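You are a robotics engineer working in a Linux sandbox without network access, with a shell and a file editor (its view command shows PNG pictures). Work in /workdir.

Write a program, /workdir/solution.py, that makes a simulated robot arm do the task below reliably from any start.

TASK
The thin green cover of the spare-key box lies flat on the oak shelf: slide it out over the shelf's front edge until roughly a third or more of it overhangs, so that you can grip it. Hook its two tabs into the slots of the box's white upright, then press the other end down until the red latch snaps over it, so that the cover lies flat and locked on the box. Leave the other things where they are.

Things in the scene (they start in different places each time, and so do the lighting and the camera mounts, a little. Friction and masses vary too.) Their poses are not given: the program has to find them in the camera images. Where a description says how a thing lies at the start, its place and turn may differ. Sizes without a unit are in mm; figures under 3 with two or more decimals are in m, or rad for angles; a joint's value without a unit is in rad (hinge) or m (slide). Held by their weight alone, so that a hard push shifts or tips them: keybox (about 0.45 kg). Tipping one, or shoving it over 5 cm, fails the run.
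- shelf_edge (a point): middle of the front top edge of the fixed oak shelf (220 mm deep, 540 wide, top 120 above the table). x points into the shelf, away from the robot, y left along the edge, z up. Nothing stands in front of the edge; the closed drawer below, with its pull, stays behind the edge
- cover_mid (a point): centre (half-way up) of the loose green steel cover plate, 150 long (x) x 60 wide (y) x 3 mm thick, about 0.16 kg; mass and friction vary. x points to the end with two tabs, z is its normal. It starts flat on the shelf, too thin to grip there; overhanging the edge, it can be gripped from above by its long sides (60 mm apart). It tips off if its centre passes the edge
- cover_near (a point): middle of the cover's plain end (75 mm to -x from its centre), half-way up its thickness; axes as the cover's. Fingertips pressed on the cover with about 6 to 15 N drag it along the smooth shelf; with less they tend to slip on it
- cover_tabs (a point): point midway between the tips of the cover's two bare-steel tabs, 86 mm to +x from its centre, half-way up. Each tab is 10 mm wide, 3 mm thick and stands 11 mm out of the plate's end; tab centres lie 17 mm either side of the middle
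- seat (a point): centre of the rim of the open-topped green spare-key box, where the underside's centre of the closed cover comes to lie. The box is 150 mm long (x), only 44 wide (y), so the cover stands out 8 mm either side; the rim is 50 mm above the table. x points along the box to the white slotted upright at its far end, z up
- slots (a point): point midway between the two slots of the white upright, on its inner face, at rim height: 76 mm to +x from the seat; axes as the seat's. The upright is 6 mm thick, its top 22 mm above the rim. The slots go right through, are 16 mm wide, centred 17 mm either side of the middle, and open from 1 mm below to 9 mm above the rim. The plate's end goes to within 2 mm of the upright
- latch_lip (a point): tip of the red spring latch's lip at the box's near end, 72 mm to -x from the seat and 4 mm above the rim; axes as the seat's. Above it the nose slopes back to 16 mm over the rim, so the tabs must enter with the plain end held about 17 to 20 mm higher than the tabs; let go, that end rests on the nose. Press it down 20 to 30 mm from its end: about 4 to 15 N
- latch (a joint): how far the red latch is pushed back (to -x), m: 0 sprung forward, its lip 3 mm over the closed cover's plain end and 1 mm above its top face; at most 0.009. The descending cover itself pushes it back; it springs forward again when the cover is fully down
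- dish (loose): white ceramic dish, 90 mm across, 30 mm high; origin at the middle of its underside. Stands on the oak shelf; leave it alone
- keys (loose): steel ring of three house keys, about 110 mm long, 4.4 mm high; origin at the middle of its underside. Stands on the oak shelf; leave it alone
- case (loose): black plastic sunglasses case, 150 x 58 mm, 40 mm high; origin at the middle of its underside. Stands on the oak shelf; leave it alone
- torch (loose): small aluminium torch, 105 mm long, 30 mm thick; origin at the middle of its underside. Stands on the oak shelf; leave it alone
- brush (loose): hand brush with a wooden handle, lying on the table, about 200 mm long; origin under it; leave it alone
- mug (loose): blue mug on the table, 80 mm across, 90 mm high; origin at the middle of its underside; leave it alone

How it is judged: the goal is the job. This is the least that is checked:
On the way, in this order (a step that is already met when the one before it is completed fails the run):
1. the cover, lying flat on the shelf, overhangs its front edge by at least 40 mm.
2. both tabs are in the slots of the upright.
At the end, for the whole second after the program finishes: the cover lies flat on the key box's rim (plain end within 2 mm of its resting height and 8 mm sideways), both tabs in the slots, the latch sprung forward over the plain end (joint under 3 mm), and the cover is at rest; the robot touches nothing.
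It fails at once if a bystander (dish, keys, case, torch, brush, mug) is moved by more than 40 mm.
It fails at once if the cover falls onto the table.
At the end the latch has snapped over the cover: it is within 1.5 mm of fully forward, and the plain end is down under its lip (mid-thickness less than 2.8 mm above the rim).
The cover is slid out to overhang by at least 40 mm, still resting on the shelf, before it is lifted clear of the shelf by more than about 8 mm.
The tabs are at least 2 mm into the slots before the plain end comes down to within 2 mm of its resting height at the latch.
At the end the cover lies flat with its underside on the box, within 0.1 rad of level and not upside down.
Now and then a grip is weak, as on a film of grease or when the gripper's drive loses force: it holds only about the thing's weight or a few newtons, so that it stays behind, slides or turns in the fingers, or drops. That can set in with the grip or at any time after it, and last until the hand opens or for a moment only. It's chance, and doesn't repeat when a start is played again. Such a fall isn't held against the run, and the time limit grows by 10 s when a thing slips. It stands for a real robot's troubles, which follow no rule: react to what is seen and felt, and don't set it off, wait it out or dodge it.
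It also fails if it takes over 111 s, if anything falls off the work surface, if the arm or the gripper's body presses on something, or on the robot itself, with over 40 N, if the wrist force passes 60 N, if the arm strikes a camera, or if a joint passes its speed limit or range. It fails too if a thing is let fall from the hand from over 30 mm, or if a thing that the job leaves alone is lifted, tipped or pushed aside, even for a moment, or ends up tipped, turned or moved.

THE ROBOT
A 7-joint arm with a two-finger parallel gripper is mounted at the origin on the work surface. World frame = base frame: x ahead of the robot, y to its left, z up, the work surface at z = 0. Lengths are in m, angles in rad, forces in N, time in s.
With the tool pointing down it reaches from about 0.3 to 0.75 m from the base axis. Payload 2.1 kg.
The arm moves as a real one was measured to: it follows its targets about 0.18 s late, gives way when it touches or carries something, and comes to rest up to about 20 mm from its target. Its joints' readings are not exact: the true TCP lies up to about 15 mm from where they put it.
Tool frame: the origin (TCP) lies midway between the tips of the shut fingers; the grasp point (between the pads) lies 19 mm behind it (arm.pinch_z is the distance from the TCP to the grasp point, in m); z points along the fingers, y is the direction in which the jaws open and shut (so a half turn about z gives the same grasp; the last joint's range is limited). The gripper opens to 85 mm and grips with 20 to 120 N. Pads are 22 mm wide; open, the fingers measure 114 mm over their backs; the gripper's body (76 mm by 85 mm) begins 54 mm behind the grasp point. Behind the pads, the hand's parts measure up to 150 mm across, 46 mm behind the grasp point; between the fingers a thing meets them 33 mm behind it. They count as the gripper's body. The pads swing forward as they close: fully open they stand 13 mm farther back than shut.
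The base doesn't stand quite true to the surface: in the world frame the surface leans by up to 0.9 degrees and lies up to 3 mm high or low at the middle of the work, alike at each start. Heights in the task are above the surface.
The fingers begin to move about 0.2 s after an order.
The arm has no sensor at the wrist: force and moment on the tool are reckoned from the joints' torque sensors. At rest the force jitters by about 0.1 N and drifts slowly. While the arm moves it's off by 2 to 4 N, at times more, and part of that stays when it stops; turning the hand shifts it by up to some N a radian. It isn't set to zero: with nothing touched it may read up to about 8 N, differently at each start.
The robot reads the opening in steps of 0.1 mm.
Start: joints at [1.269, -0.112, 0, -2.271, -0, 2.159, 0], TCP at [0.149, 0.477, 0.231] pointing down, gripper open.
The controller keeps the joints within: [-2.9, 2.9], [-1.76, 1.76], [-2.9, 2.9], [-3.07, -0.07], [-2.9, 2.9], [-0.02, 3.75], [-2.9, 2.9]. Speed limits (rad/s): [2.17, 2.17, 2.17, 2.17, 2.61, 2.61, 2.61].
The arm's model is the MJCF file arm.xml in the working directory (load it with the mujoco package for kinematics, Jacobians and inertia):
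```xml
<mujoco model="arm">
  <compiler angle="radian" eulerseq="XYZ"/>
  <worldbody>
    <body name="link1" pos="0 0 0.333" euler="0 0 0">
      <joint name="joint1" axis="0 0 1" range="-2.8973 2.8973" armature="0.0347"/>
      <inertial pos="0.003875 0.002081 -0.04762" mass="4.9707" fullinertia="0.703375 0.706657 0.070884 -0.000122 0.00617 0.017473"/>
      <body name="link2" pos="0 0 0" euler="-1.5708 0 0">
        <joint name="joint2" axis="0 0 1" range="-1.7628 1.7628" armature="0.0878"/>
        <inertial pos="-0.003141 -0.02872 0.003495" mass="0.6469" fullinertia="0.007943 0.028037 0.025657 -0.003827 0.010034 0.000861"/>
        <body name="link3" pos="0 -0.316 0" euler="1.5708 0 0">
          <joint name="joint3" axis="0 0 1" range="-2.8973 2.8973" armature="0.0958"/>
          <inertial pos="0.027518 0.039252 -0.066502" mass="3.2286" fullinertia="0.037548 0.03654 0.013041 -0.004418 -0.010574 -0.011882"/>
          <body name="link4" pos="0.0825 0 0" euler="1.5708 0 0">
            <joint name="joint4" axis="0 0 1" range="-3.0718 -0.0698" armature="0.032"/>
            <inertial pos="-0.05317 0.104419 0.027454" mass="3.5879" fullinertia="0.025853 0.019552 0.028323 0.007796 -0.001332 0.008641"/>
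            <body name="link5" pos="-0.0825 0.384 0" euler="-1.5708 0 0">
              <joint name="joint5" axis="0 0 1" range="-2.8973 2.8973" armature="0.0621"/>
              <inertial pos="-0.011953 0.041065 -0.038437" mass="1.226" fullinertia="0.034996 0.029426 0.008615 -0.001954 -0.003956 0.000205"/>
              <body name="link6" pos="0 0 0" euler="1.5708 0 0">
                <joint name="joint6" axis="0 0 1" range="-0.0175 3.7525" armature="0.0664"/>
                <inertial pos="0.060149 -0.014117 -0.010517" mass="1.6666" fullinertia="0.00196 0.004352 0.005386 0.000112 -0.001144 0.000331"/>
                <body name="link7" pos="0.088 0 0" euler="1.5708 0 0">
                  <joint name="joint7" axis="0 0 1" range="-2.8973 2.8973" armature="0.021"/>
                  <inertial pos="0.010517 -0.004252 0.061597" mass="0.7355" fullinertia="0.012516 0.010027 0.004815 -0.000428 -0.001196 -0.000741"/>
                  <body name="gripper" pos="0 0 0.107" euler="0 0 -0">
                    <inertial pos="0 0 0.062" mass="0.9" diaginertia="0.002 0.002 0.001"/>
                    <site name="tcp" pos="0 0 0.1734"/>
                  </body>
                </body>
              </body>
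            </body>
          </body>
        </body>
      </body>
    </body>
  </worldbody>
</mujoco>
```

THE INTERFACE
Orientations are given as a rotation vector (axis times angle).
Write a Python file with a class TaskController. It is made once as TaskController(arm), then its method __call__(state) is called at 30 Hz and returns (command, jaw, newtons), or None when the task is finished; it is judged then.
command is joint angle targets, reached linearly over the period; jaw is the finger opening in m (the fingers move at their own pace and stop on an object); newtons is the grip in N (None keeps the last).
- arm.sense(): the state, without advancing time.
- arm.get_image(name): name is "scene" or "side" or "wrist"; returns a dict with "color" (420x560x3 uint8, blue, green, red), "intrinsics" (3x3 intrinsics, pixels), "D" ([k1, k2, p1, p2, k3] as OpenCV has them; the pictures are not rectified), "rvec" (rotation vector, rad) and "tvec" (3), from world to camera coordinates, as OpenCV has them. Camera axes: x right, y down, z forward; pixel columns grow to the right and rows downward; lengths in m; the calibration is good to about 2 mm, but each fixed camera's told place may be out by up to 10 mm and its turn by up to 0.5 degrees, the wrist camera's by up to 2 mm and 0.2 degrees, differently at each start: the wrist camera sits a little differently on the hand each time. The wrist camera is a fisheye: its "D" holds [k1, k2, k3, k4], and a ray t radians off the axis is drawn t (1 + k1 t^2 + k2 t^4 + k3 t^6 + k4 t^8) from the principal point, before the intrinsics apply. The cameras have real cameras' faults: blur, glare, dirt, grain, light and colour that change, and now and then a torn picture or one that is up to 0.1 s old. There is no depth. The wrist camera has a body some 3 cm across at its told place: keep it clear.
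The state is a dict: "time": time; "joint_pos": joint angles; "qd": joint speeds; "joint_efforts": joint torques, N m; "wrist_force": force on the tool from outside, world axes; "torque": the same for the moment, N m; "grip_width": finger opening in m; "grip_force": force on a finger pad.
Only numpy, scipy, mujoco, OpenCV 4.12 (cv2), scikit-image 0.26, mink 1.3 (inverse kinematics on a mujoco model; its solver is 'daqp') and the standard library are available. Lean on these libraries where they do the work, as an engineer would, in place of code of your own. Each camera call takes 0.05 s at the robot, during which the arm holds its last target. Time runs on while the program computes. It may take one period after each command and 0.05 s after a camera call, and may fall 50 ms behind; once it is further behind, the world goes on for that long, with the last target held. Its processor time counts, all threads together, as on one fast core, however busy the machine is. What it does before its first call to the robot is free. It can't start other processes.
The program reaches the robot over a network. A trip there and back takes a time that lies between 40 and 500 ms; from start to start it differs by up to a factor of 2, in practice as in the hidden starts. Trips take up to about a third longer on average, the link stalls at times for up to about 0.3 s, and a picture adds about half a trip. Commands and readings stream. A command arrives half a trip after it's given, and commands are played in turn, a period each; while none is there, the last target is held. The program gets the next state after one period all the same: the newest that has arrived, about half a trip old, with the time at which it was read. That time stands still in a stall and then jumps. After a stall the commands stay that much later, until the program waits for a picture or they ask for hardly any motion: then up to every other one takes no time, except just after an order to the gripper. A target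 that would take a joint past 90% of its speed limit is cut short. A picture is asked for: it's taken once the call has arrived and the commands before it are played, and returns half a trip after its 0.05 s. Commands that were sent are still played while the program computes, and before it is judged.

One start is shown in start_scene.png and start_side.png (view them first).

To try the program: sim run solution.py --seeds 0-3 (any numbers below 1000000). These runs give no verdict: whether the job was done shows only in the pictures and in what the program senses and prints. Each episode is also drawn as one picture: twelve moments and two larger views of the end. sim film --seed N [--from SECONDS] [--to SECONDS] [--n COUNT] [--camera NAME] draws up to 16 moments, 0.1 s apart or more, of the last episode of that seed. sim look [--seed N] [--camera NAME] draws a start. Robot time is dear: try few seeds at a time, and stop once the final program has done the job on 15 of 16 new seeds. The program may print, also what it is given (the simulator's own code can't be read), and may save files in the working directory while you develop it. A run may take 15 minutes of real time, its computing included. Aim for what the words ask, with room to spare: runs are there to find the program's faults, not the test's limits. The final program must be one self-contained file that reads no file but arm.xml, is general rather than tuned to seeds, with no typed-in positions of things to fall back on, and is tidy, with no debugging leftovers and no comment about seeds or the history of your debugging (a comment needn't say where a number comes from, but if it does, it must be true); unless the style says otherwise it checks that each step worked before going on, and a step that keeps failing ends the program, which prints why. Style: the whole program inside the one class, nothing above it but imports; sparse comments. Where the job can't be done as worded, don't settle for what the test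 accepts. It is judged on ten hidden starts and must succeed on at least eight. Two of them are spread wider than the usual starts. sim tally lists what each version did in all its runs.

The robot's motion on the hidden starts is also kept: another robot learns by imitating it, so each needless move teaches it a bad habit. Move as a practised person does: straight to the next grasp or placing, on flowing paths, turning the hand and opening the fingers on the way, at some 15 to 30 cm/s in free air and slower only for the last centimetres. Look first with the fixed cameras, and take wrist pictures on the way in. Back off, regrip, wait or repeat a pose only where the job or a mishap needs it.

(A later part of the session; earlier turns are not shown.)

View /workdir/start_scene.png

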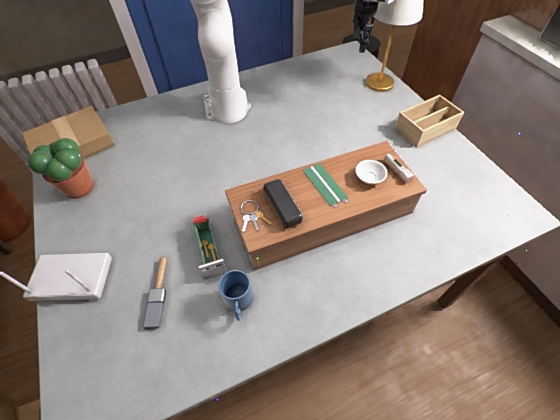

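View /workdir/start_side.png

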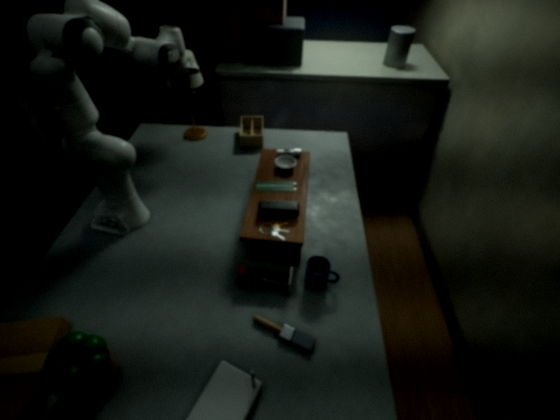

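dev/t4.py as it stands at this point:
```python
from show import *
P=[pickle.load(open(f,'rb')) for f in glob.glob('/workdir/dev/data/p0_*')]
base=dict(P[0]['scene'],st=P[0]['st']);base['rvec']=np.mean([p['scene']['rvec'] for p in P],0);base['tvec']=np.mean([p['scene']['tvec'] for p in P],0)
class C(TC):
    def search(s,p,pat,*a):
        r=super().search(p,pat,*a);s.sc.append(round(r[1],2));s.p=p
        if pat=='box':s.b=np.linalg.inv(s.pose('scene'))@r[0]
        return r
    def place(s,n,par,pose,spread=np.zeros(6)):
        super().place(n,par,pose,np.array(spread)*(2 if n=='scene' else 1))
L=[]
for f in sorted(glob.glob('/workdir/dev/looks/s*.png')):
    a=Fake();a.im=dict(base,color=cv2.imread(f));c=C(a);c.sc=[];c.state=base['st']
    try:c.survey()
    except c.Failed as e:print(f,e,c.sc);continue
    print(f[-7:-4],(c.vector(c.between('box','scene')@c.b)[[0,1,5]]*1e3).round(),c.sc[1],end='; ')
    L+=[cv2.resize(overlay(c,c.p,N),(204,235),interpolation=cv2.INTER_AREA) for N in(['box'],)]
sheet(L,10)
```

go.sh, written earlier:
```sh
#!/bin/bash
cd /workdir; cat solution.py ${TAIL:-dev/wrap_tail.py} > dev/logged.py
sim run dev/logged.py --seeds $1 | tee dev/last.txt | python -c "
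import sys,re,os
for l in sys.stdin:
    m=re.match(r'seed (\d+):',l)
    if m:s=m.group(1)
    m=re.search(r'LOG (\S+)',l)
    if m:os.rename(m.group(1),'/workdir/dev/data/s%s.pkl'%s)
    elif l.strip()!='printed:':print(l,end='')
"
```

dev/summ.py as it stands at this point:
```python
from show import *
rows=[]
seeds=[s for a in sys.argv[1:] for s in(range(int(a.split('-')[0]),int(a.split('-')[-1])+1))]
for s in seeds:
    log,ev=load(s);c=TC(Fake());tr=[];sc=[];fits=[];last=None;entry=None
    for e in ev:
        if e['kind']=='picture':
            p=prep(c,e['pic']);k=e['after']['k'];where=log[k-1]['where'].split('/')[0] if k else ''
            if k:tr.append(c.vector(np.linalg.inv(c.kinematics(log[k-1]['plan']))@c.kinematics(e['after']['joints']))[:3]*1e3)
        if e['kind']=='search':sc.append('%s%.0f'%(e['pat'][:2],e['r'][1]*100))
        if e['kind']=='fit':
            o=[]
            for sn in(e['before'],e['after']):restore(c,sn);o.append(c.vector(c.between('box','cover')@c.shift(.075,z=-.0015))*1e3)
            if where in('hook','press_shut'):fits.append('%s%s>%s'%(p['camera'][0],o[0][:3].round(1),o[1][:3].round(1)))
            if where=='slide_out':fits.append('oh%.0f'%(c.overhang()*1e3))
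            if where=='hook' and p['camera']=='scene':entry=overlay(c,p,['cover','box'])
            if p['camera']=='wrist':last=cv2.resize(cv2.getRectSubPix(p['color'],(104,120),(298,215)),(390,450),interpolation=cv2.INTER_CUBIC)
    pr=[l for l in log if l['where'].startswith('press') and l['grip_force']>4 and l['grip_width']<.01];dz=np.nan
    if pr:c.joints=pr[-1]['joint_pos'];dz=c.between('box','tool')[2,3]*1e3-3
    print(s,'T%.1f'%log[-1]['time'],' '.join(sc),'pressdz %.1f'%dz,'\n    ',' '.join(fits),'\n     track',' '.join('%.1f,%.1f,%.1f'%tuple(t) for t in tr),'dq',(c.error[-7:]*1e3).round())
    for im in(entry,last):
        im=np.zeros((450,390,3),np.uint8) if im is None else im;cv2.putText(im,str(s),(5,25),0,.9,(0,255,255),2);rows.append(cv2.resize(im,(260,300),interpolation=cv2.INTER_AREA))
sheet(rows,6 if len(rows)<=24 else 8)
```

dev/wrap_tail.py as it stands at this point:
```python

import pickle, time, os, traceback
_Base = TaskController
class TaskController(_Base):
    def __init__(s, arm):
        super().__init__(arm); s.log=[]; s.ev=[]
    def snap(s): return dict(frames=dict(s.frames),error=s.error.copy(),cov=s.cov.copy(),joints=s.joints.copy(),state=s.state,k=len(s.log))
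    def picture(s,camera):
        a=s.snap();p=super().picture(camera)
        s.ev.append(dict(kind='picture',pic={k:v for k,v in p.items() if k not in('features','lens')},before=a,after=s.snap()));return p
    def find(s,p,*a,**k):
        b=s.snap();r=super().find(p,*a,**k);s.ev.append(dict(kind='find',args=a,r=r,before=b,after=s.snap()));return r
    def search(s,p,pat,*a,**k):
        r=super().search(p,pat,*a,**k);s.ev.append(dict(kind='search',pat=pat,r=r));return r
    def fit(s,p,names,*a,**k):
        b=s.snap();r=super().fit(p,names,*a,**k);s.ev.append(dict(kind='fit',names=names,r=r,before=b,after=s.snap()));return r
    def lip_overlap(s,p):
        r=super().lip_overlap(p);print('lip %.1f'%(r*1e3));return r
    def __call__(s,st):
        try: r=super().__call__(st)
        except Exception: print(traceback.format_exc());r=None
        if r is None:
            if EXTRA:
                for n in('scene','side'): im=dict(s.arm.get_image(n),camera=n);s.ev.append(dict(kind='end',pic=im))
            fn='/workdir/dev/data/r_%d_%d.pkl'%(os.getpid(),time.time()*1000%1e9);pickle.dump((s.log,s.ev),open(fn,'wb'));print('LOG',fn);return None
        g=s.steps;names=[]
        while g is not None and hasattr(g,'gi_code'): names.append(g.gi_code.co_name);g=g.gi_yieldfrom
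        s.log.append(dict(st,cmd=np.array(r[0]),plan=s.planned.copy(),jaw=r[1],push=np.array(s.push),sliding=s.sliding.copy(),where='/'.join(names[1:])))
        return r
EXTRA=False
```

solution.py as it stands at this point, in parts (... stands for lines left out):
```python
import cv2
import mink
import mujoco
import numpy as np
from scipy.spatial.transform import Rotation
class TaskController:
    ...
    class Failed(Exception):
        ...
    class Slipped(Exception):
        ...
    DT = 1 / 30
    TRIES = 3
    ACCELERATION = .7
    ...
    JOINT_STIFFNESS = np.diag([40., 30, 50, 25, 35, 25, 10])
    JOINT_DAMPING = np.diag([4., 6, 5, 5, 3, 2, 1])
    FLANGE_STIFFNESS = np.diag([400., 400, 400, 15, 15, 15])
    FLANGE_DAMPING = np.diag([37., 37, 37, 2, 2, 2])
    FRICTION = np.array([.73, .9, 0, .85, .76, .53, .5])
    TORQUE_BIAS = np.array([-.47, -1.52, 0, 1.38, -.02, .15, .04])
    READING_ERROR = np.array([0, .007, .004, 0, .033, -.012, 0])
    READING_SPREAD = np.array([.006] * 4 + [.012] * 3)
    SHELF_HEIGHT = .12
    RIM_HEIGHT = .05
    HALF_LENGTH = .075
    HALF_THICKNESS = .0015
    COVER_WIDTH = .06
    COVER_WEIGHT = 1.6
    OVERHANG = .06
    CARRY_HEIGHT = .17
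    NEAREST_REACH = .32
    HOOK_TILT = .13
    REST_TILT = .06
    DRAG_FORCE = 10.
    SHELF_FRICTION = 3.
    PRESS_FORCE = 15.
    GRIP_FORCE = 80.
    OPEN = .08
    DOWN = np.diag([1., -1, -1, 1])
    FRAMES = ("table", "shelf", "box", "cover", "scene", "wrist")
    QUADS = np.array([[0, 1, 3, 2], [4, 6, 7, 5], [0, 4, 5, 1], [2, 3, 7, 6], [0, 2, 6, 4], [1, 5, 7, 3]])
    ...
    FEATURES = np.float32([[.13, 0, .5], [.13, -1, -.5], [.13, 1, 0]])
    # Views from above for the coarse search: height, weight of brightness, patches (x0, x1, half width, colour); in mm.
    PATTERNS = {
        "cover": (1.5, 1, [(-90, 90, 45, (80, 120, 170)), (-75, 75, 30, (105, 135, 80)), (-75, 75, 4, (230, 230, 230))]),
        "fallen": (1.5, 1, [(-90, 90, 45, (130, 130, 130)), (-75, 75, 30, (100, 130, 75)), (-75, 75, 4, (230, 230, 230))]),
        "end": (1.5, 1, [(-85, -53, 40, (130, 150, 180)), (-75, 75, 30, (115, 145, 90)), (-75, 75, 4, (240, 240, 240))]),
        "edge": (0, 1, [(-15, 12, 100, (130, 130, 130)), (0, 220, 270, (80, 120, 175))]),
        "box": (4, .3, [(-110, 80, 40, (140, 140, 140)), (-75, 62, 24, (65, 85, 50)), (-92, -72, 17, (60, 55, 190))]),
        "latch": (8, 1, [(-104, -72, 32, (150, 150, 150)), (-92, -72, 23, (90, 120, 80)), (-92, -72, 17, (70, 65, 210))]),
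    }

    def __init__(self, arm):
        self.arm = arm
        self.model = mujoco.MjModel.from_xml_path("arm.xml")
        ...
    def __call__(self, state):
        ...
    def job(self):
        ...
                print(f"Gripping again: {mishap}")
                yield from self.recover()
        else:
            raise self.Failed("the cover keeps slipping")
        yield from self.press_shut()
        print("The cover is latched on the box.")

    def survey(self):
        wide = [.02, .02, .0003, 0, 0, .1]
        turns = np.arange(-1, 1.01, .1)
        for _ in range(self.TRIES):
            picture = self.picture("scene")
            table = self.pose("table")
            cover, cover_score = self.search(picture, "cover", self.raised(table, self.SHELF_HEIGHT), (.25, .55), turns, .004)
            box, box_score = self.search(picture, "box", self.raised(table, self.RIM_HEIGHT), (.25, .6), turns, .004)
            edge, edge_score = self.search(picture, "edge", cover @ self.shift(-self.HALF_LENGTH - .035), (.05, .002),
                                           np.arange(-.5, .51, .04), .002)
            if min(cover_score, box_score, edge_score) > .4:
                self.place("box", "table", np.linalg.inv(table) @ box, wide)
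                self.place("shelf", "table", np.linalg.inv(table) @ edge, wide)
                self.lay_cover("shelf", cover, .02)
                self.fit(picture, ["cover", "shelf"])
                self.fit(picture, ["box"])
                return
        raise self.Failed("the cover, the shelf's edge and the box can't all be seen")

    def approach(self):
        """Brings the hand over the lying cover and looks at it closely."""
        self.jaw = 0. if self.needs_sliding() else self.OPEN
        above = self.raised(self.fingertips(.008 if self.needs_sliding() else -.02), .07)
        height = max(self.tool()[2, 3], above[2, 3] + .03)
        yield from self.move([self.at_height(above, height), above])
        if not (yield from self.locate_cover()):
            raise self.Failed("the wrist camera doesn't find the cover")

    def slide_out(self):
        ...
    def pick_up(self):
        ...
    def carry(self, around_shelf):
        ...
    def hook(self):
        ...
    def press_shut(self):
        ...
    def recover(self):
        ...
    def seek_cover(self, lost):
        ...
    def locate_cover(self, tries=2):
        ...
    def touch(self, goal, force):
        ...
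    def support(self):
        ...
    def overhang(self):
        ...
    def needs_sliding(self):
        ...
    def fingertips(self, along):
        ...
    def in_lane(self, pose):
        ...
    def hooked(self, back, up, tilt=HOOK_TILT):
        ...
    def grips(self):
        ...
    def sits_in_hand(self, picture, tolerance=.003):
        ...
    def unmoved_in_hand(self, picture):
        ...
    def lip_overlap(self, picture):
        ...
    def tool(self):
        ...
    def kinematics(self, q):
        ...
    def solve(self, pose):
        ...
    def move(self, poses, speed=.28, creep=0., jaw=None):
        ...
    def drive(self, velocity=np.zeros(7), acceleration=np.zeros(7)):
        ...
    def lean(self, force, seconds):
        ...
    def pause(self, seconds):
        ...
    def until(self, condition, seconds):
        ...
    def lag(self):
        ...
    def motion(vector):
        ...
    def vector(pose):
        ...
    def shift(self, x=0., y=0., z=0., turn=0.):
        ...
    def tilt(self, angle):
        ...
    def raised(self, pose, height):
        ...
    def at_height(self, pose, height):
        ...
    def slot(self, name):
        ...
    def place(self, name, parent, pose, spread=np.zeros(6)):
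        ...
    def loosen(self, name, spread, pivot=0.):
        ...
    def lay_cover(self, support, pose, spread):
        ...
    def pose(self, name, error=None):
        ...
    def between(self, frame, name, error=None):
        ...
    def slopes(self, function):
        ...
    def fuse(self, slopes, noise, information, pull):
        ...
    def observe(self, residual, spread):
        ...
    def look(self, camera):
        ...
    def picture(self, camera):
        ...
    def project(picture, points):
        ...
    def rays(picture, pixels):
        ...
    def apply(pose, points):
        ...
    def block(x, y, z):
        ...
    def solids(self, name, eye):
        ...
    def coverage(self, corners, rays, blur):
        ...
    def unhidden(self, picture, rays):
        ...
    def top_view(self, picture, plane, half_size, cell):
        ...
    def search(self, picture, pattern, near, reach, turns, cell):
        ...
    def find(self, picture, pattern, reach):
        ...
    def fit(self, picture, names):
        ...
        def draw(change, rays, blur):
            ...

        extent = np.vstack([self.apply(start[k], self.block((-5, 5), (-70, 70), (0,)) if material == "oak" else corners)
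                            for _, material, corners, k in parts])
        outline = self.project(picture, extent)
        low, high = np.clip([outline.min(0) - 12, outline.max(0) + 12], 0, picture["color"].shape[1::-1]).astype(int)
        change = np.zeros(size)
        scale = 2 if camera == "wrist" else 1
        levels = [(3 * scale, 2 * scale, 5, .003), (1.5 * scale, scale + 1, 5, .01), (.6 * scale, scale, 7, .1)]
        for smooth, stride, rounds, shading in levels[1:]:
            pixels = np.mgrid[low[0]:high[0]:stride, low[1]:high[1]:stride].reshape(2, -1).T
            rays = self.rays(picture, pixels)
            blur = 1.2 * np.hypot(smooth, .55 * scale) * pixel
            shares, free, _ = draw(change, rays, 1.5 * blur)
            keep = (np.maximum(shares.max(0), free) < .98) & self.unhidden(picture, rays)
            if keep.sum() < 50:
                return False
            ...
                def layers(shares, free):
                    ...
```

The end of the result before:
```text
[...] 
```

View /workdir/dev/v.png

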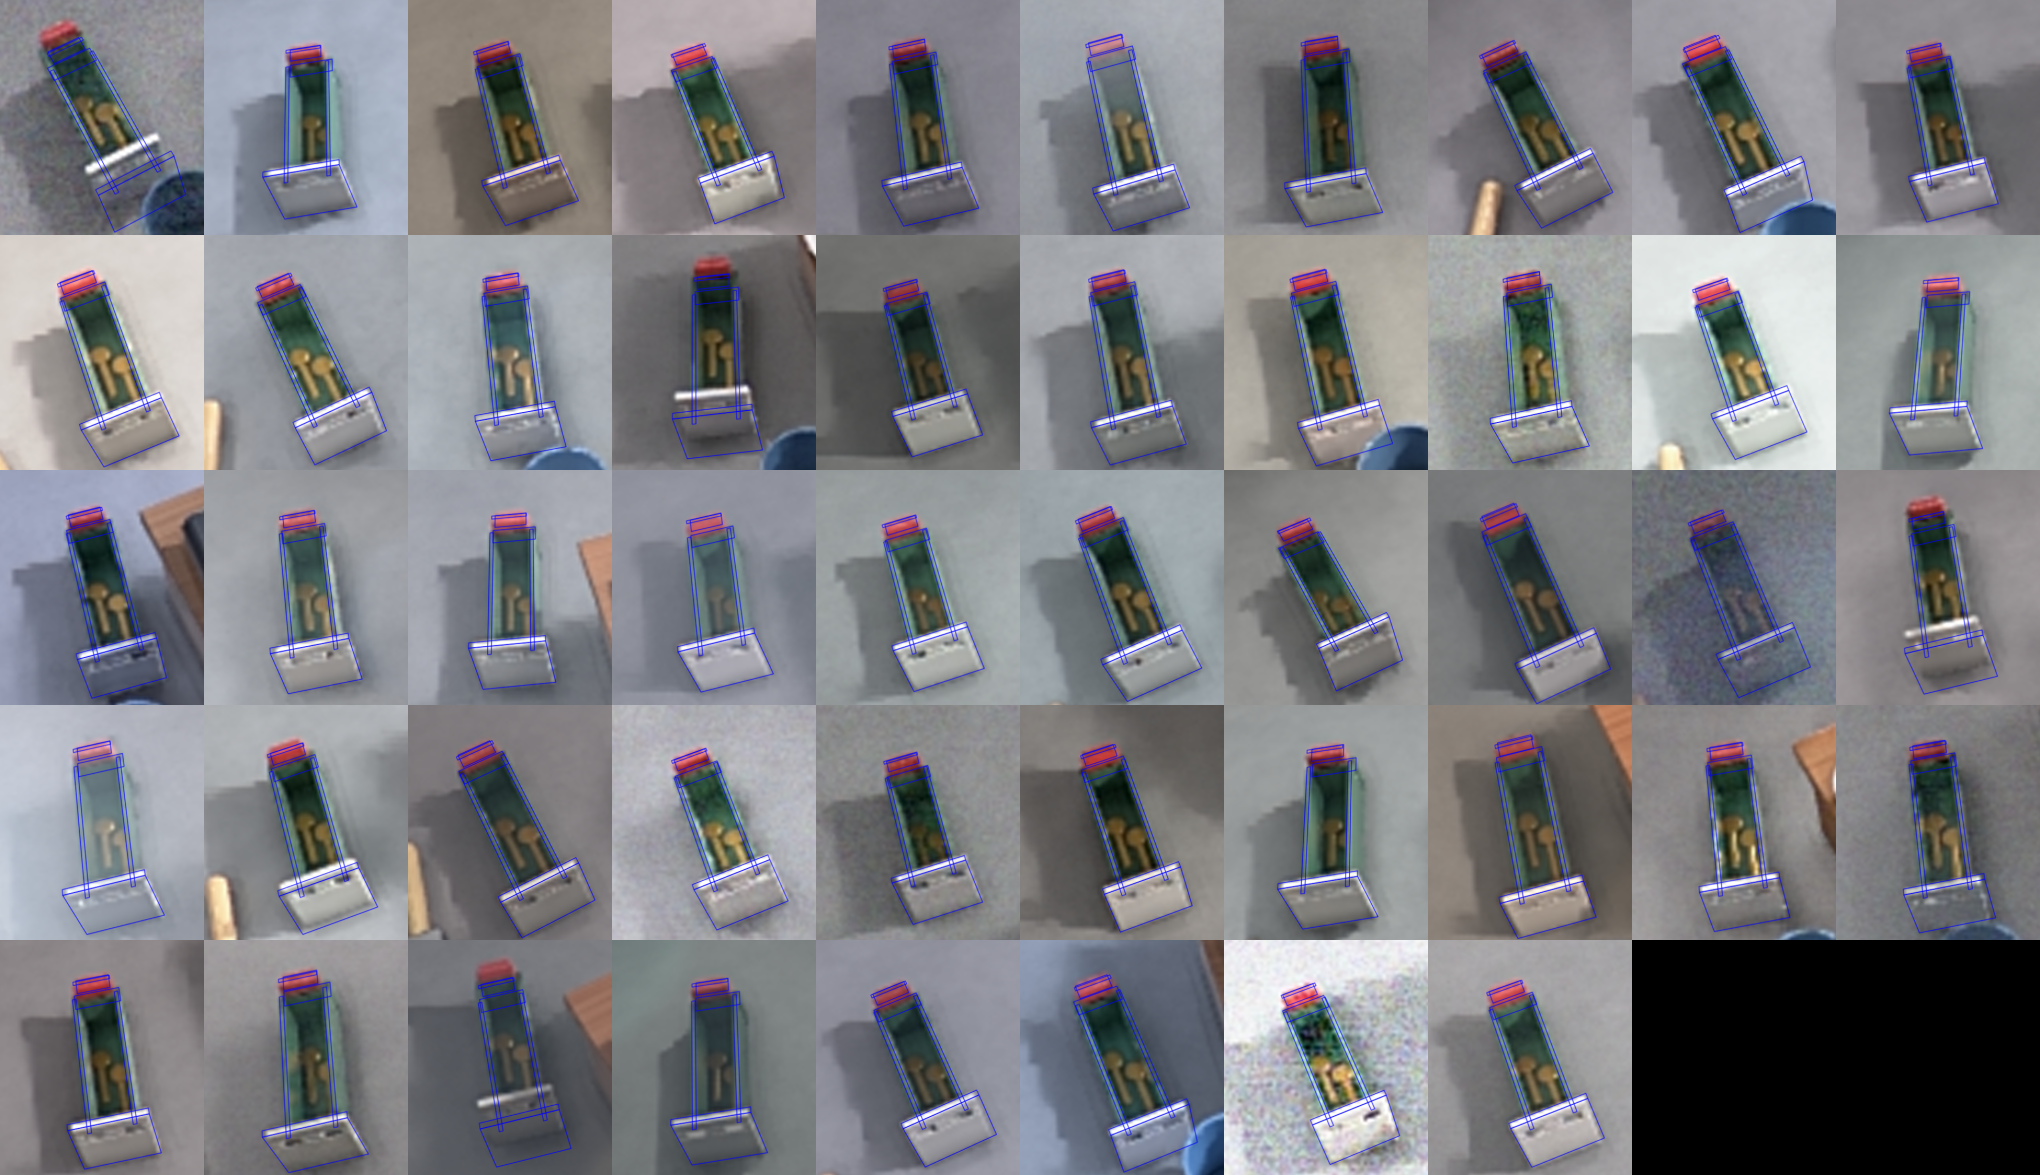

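```bash
cd /workdir; python - <<'E'
s=open('solution.py').read()
a=s.index("    def survey(");b=s.index("    def approach(")
s=s[:a]+'''    def survey(self):
        rough = [.02, .02, .0003, 0, 0, .1]
        turns = np.arange(-1, 1.01, .1)
        for _ in range(self.TRIES):
            picture = self.picture("scene")
            cover, score = self.search(picture, "cover", self.raised(self.pose("table"), self.SHELF_HEIGHT), (.25, .55), turns, .004)
            front = cover @ self.shift(-self.HALF_LENGTH - .035)
            edge, edge_score = self.search(picture, "edge", front, (.05, .002), np.arange(-.5, .51, .04), .002)
            if min(score, edge_score) < .45:
                continue
            self.place("shelf", "table", np.linalg.inv(self.pose("table")) @ edge, rough)
            self.lay_cover("shelf", cover, .01)
            self.fit(picture, ["cover", "shelf"])
            box, score = self.search(picture, "box", self.raised(self.pose("table"), self.RIM_HEIGHT), (.25, .65), turns, .004)
            if score > .5:
                self.place("box", "table", np.linalg.inv(self.pose("table")) @ box, rough)
                self.fit(picture, ["box"])
                return
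        raise self.Failed("the cover, the shelf's edge and the box can't all be seen")

'''+s[b:]
s=s.replace('''        levels = [(3 * scale, 2 * scale, 5, .003), (1.5 * scale, scale + 1, 5, .01), (.6 * scale, scale, 7, .1)]
        for smooth, stride, rounds, shading in levels[1:]:
''','''        for smooth, stride, rounds, shading in ((1.5 * scale, scale + 1, 6, .01), (.6 * scale, scale, 7, .1)):
''')
open('solution.py','w').write(s)
E
cd dev; export OMP_NUM_THREADS=1; sed -i 's/c.sc\[1\]/c.sc[2]/' t4.py; python t4.py
```

View /workdir/dev/v.png

```text
100 [ -4.  -3. -13.] 0.8; 101 [-8.  0. 22.] 0.79; 102 [-8.  3. 38.] 0.84; 103 [-5. -0. -4.] 0.87; 104 [-5.  2. 54.] 0.81; 105 [-5.  1. -9.] 0.72; 106 [-6.  1.  9.] 0.84; 107 [ -4.  -1. -30.] 0.81; 108 [ -6.  -2. -48.] 0.84; 109 [-3.  2. 31.] 0.84; 110 [ -8.  -3. -25.] 0.81; 111 [-4. -0. 12.] 0.8; 112 [-6.  1. 15.] 0.78; 113 [-1. -1. 10.] 0.81; 114 [ 2.  6. 69.] 0.84; 115 [-1.  3. 30.] 0.82; 116 [-2.  1.  6.] 0.85; 117 [-9.  2. 73.] 0.79; 118 [ -7.  -2. -28.] 0.8; 119 [-8.  1. 34.] 0.79; 120 [-1.  2. 25.] 0.77; 121 [-5. -1. -3.] 0.83; 122 [ -5.   7. 111.] 0.8; 123 [-0.  1. 40.] 0.86; 124 [-0.  2. 48.] 0.84; 125 [ -0.  -5. -62.] 0.78; 126 [-11.  -1. -12.] 0.84; 127 [  2.  -6. -75.] 0.83; 128 [ -7.  -3. -47.] 0.78; 129 [-6.  4. 52.] 0.81; 130 [-11.   2.  41.] 0.82; 131 [-0.  1. 29.] 0.84; 132 [ -0.   0. -20.] 0.85; 133 [-5.  2. 58.] 0.81; 134 [-2.  1. 38.] 0.86; 135 [-1.  2. 29.] 0.84; 136 [-7.  2. 40.] 0.81; 137 [ 1.  1. 36.] 0.84; 138 [-6.  1. 26.] 0.81; 139 [-6. -3. 11.] 0.78; 140 [-5. -2. -3.] 0.85; 141 [-6.  4. 69.] 0.85; 142 [-3.  4. 69.] 0.82; 143 [-12.  16. 247.] 0.8; 144 [-2. -0. 17.] 0.84; 145 [-3. -0. -8.] 0.83; 146 [  2.  -1. -37.] 0.77; 147 [ -6.  -0. -32.] 0.84;
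```

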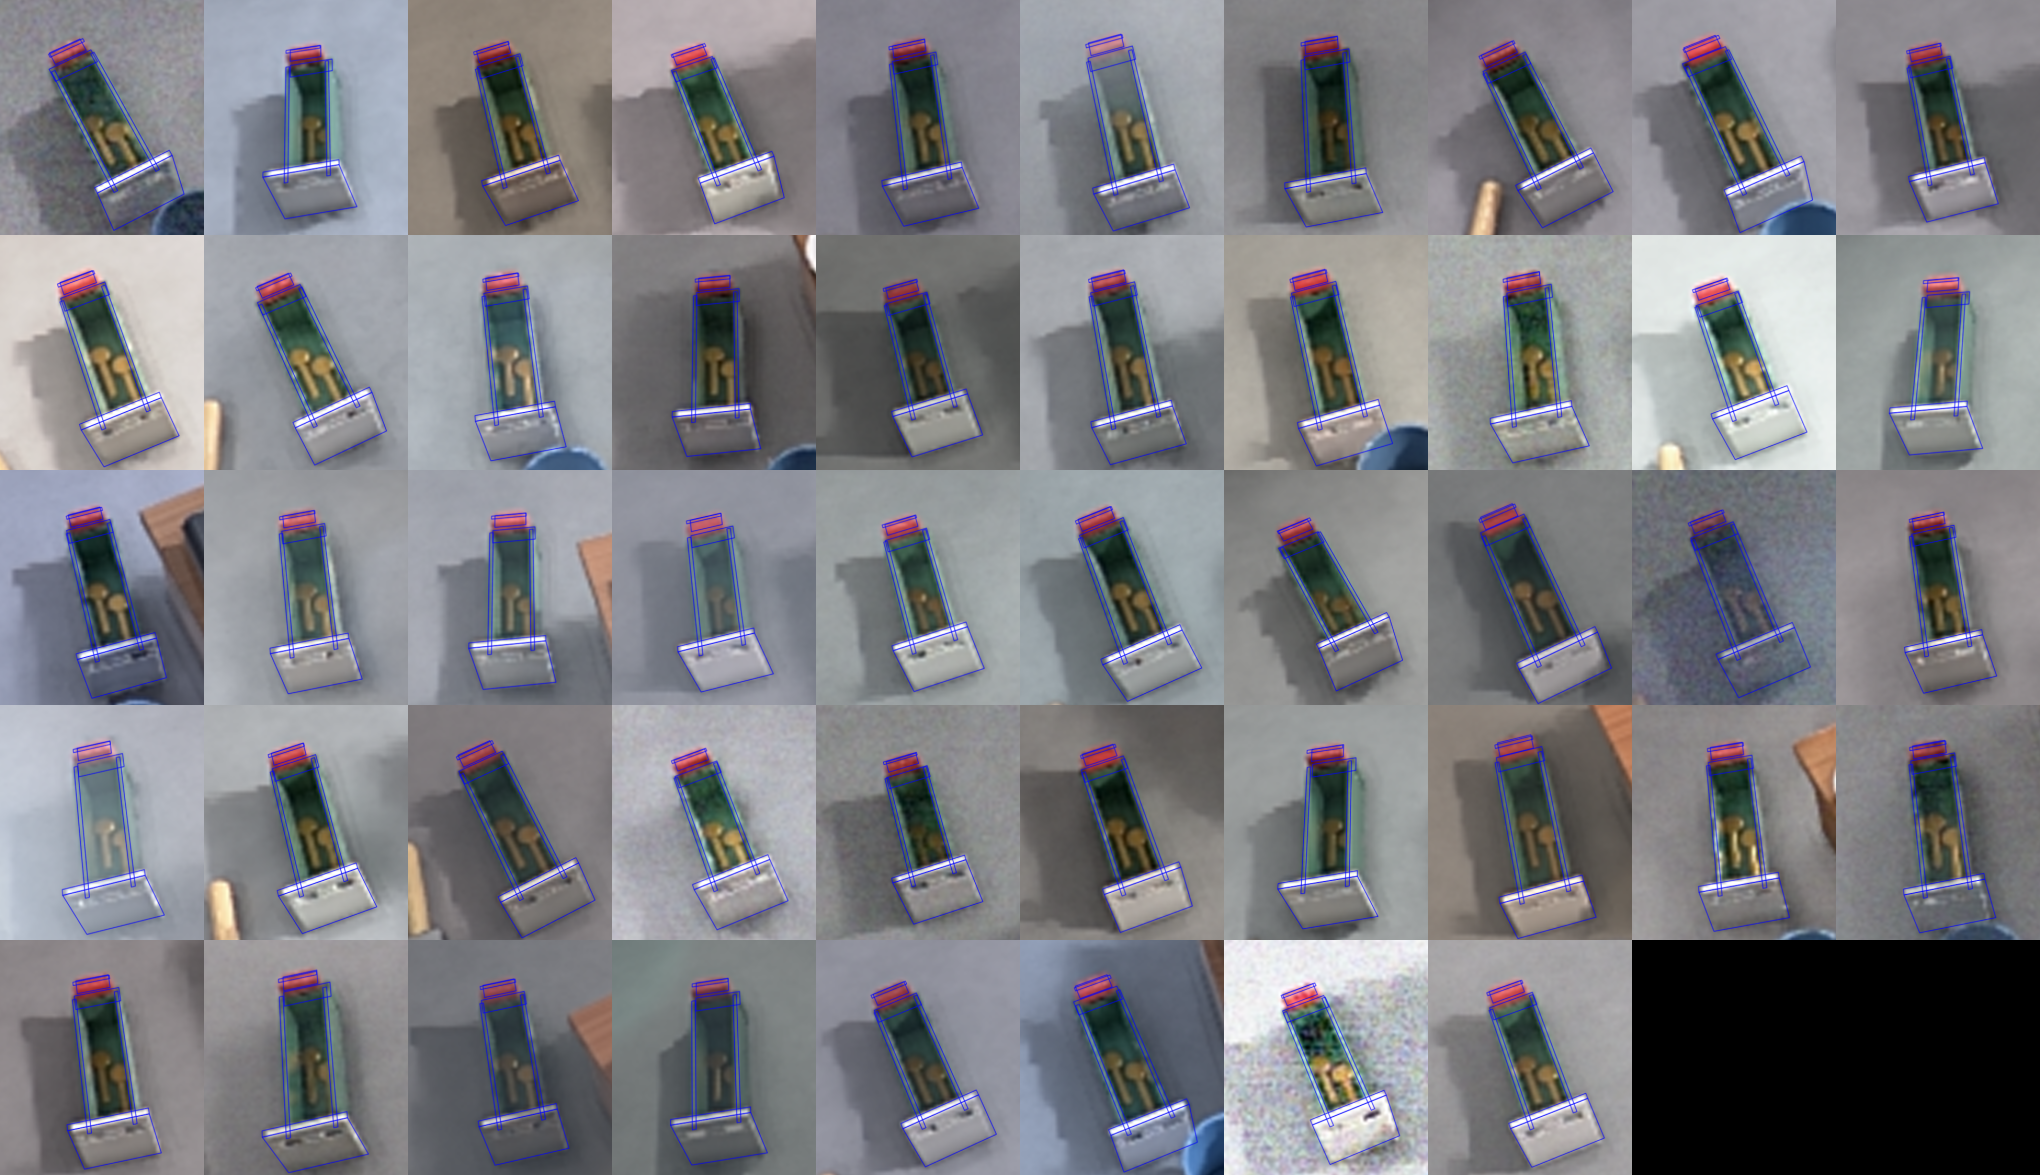

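```bash
cd /workdir; sed -i 's/"box": (4, .3/"box": (8, .3/' solution.py; sed -i "s/^EXTRA=False/EXTRA=True/; s/for n in('scene','side'): im/for n in('scene',): im/" dev/wrap_tail.py
python - <<'E'
s=open('/workdir/dev/summ.py').read()
s=s.replace("    for im in(entry,last):","""    end=[e['pic'] for e in ev if e['kind']=='end']
    if end:entry=cv2.resize(cv2.getRectSubPix(end[0]['color'],(52,60),tuple(map(float,c.project(prep(c,dict(end[0],optics=(np.array(end[0]['intrinsics']),np.array(end[0]['D'])))),c.apply(c.between('scene','box'),np.array([[.02,0,0]])))[0]))),(390,450),interpolation=cv2.INTER_CUBIC)
    for im in(entry,last):""")
open('/workdir/dev/summ.py','w').write(s)
E
dev/go.sh 119,120,128,146,135,130,143,105 ; python dev/summ.py 119 120 128 146 135 130 143 105
```

View /workdir/dev/v.png

```text
seed 119: ran (26.93 s, 1.71 s of it while the program computed)
  peaks (forces smoothed over 0.04 s; joint_speed as a share of its limit): {'wrist_N': 14.94, 'joint_speed': 0.43}
    Gripping again: the cover has shifted in the fingers
    lip 3.2
    The cover is latched on the box.
seed 120: ran (26.59 s, 1.59 s of it while the program computed)
  peaks (forces smoothed over 0.04 s; joint_speed as a share of its limit): {'wrist_N': 21.54, 'joint_speed': 0.38}
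    lip 0.4
    lip 3.2
    The cover is latched on the box.
seed 128: ran (23.64 s, 1.53 s of it while the program computed)
  peaks (forces smoothed over 0.04 s; joint_speed as a share of its limit): {'wrist_N': 14.72, 'joint_speed': 0.45}
    lip 2.4
    The cover is latched on the box.
seed 146: ran (31.39 s, 1.77 s of it while the program computed)
  peaks (forces smoothed over 0.04 s; joint_speed as a share of its limit): {'wrist_N': 14.15, 'joint_speed': 0.5}
    Gripping again: the grip has given way
    Gripping again: the cover has shifted in the fingers
    lip 3.2
    The cover is latched on the box.
seed 135: ran (22.27 s, 1.51 s of it while the program computed)
  peaks (forces smoothed over 0.04 s; joint_speed as a share of its limit): {'wrist_N': 14.4, 'joint_speed': 0.47}
    lip 3.6
    The cover is latched on the box.
seed 130: ran (22.51 s, 1.48 s of it while the program computed)
  peaks (forces smoothed over 0.04 s; joint_speed as a share of its limit): {'wrist_N': 13.87, 'joint_speed': 0.38}
    lip 2.4
    The cover is latched on the box.
seed 143: ran (23.01 s, 1.43 s of it while the program computed)
  peaks (forces smoothed over 0.04 s; joint_speed as a share of its limit): {'wrist_N': 14.8, 'joint_speed': 0.46}
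    lip 3.6
    The cover is latched on the box.
seed 105: ran (29.48 s, 1.69 s of it while the program computed)
  peaks (forces smoothed over 0.04 s; joint_speed as a share of its limit): {'wrist_N': 13.73, 'joint_speed': 0.4}
    Gripping again: the cover has shifted in the fingers
    lip 3.6
    The cover is latched on the box.
seed 105 drawn, picture: /workdir/pics/film_26_105.png
seed 119 drawn, picture: /workdir/pics/film_26_119.png
seed 120 drawn, picture: /workdir/pics/film_26_120.png
seed 128 drawn, picture: /workdir/pics/film_26_128.png
seed 130 drawn, picture: /workdir/pics/film_26_130.png
seed 135 drawn, picture: /workdir/pics/film_26_135.png
seed 143 drawn, picture: /workdir/pics/film_26_143.png
seed 146 drawn, picture: /workdir/pics/film_26_146.png
8 run
Traceback (most recent call last):
  File "/workdir/dev/summ.py", line 13, in <module>
    for sn in(e['before'],e['after']):restore(c,sn);o.append(c.vector(c.between('box','cover')@c.shift(.075,z=-.0015))*1e3)
                                                                      ~~~~~~~~~^^^^^^^^^^^^^^^
  File "/workdir/solution.py", line 546, in between
    return np.linalg.inv(self.pose(frame, error)) @ self.pose(name, error)
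                         ~~~~~~~~~^^^^^^^^^^^^^^
  File "/workdir/solution.py", line 542, in pose
    parent, nominal = self.frames[name]
                      ~~~~~~~~~~~^^^^^^
KeyError: 'box'
```

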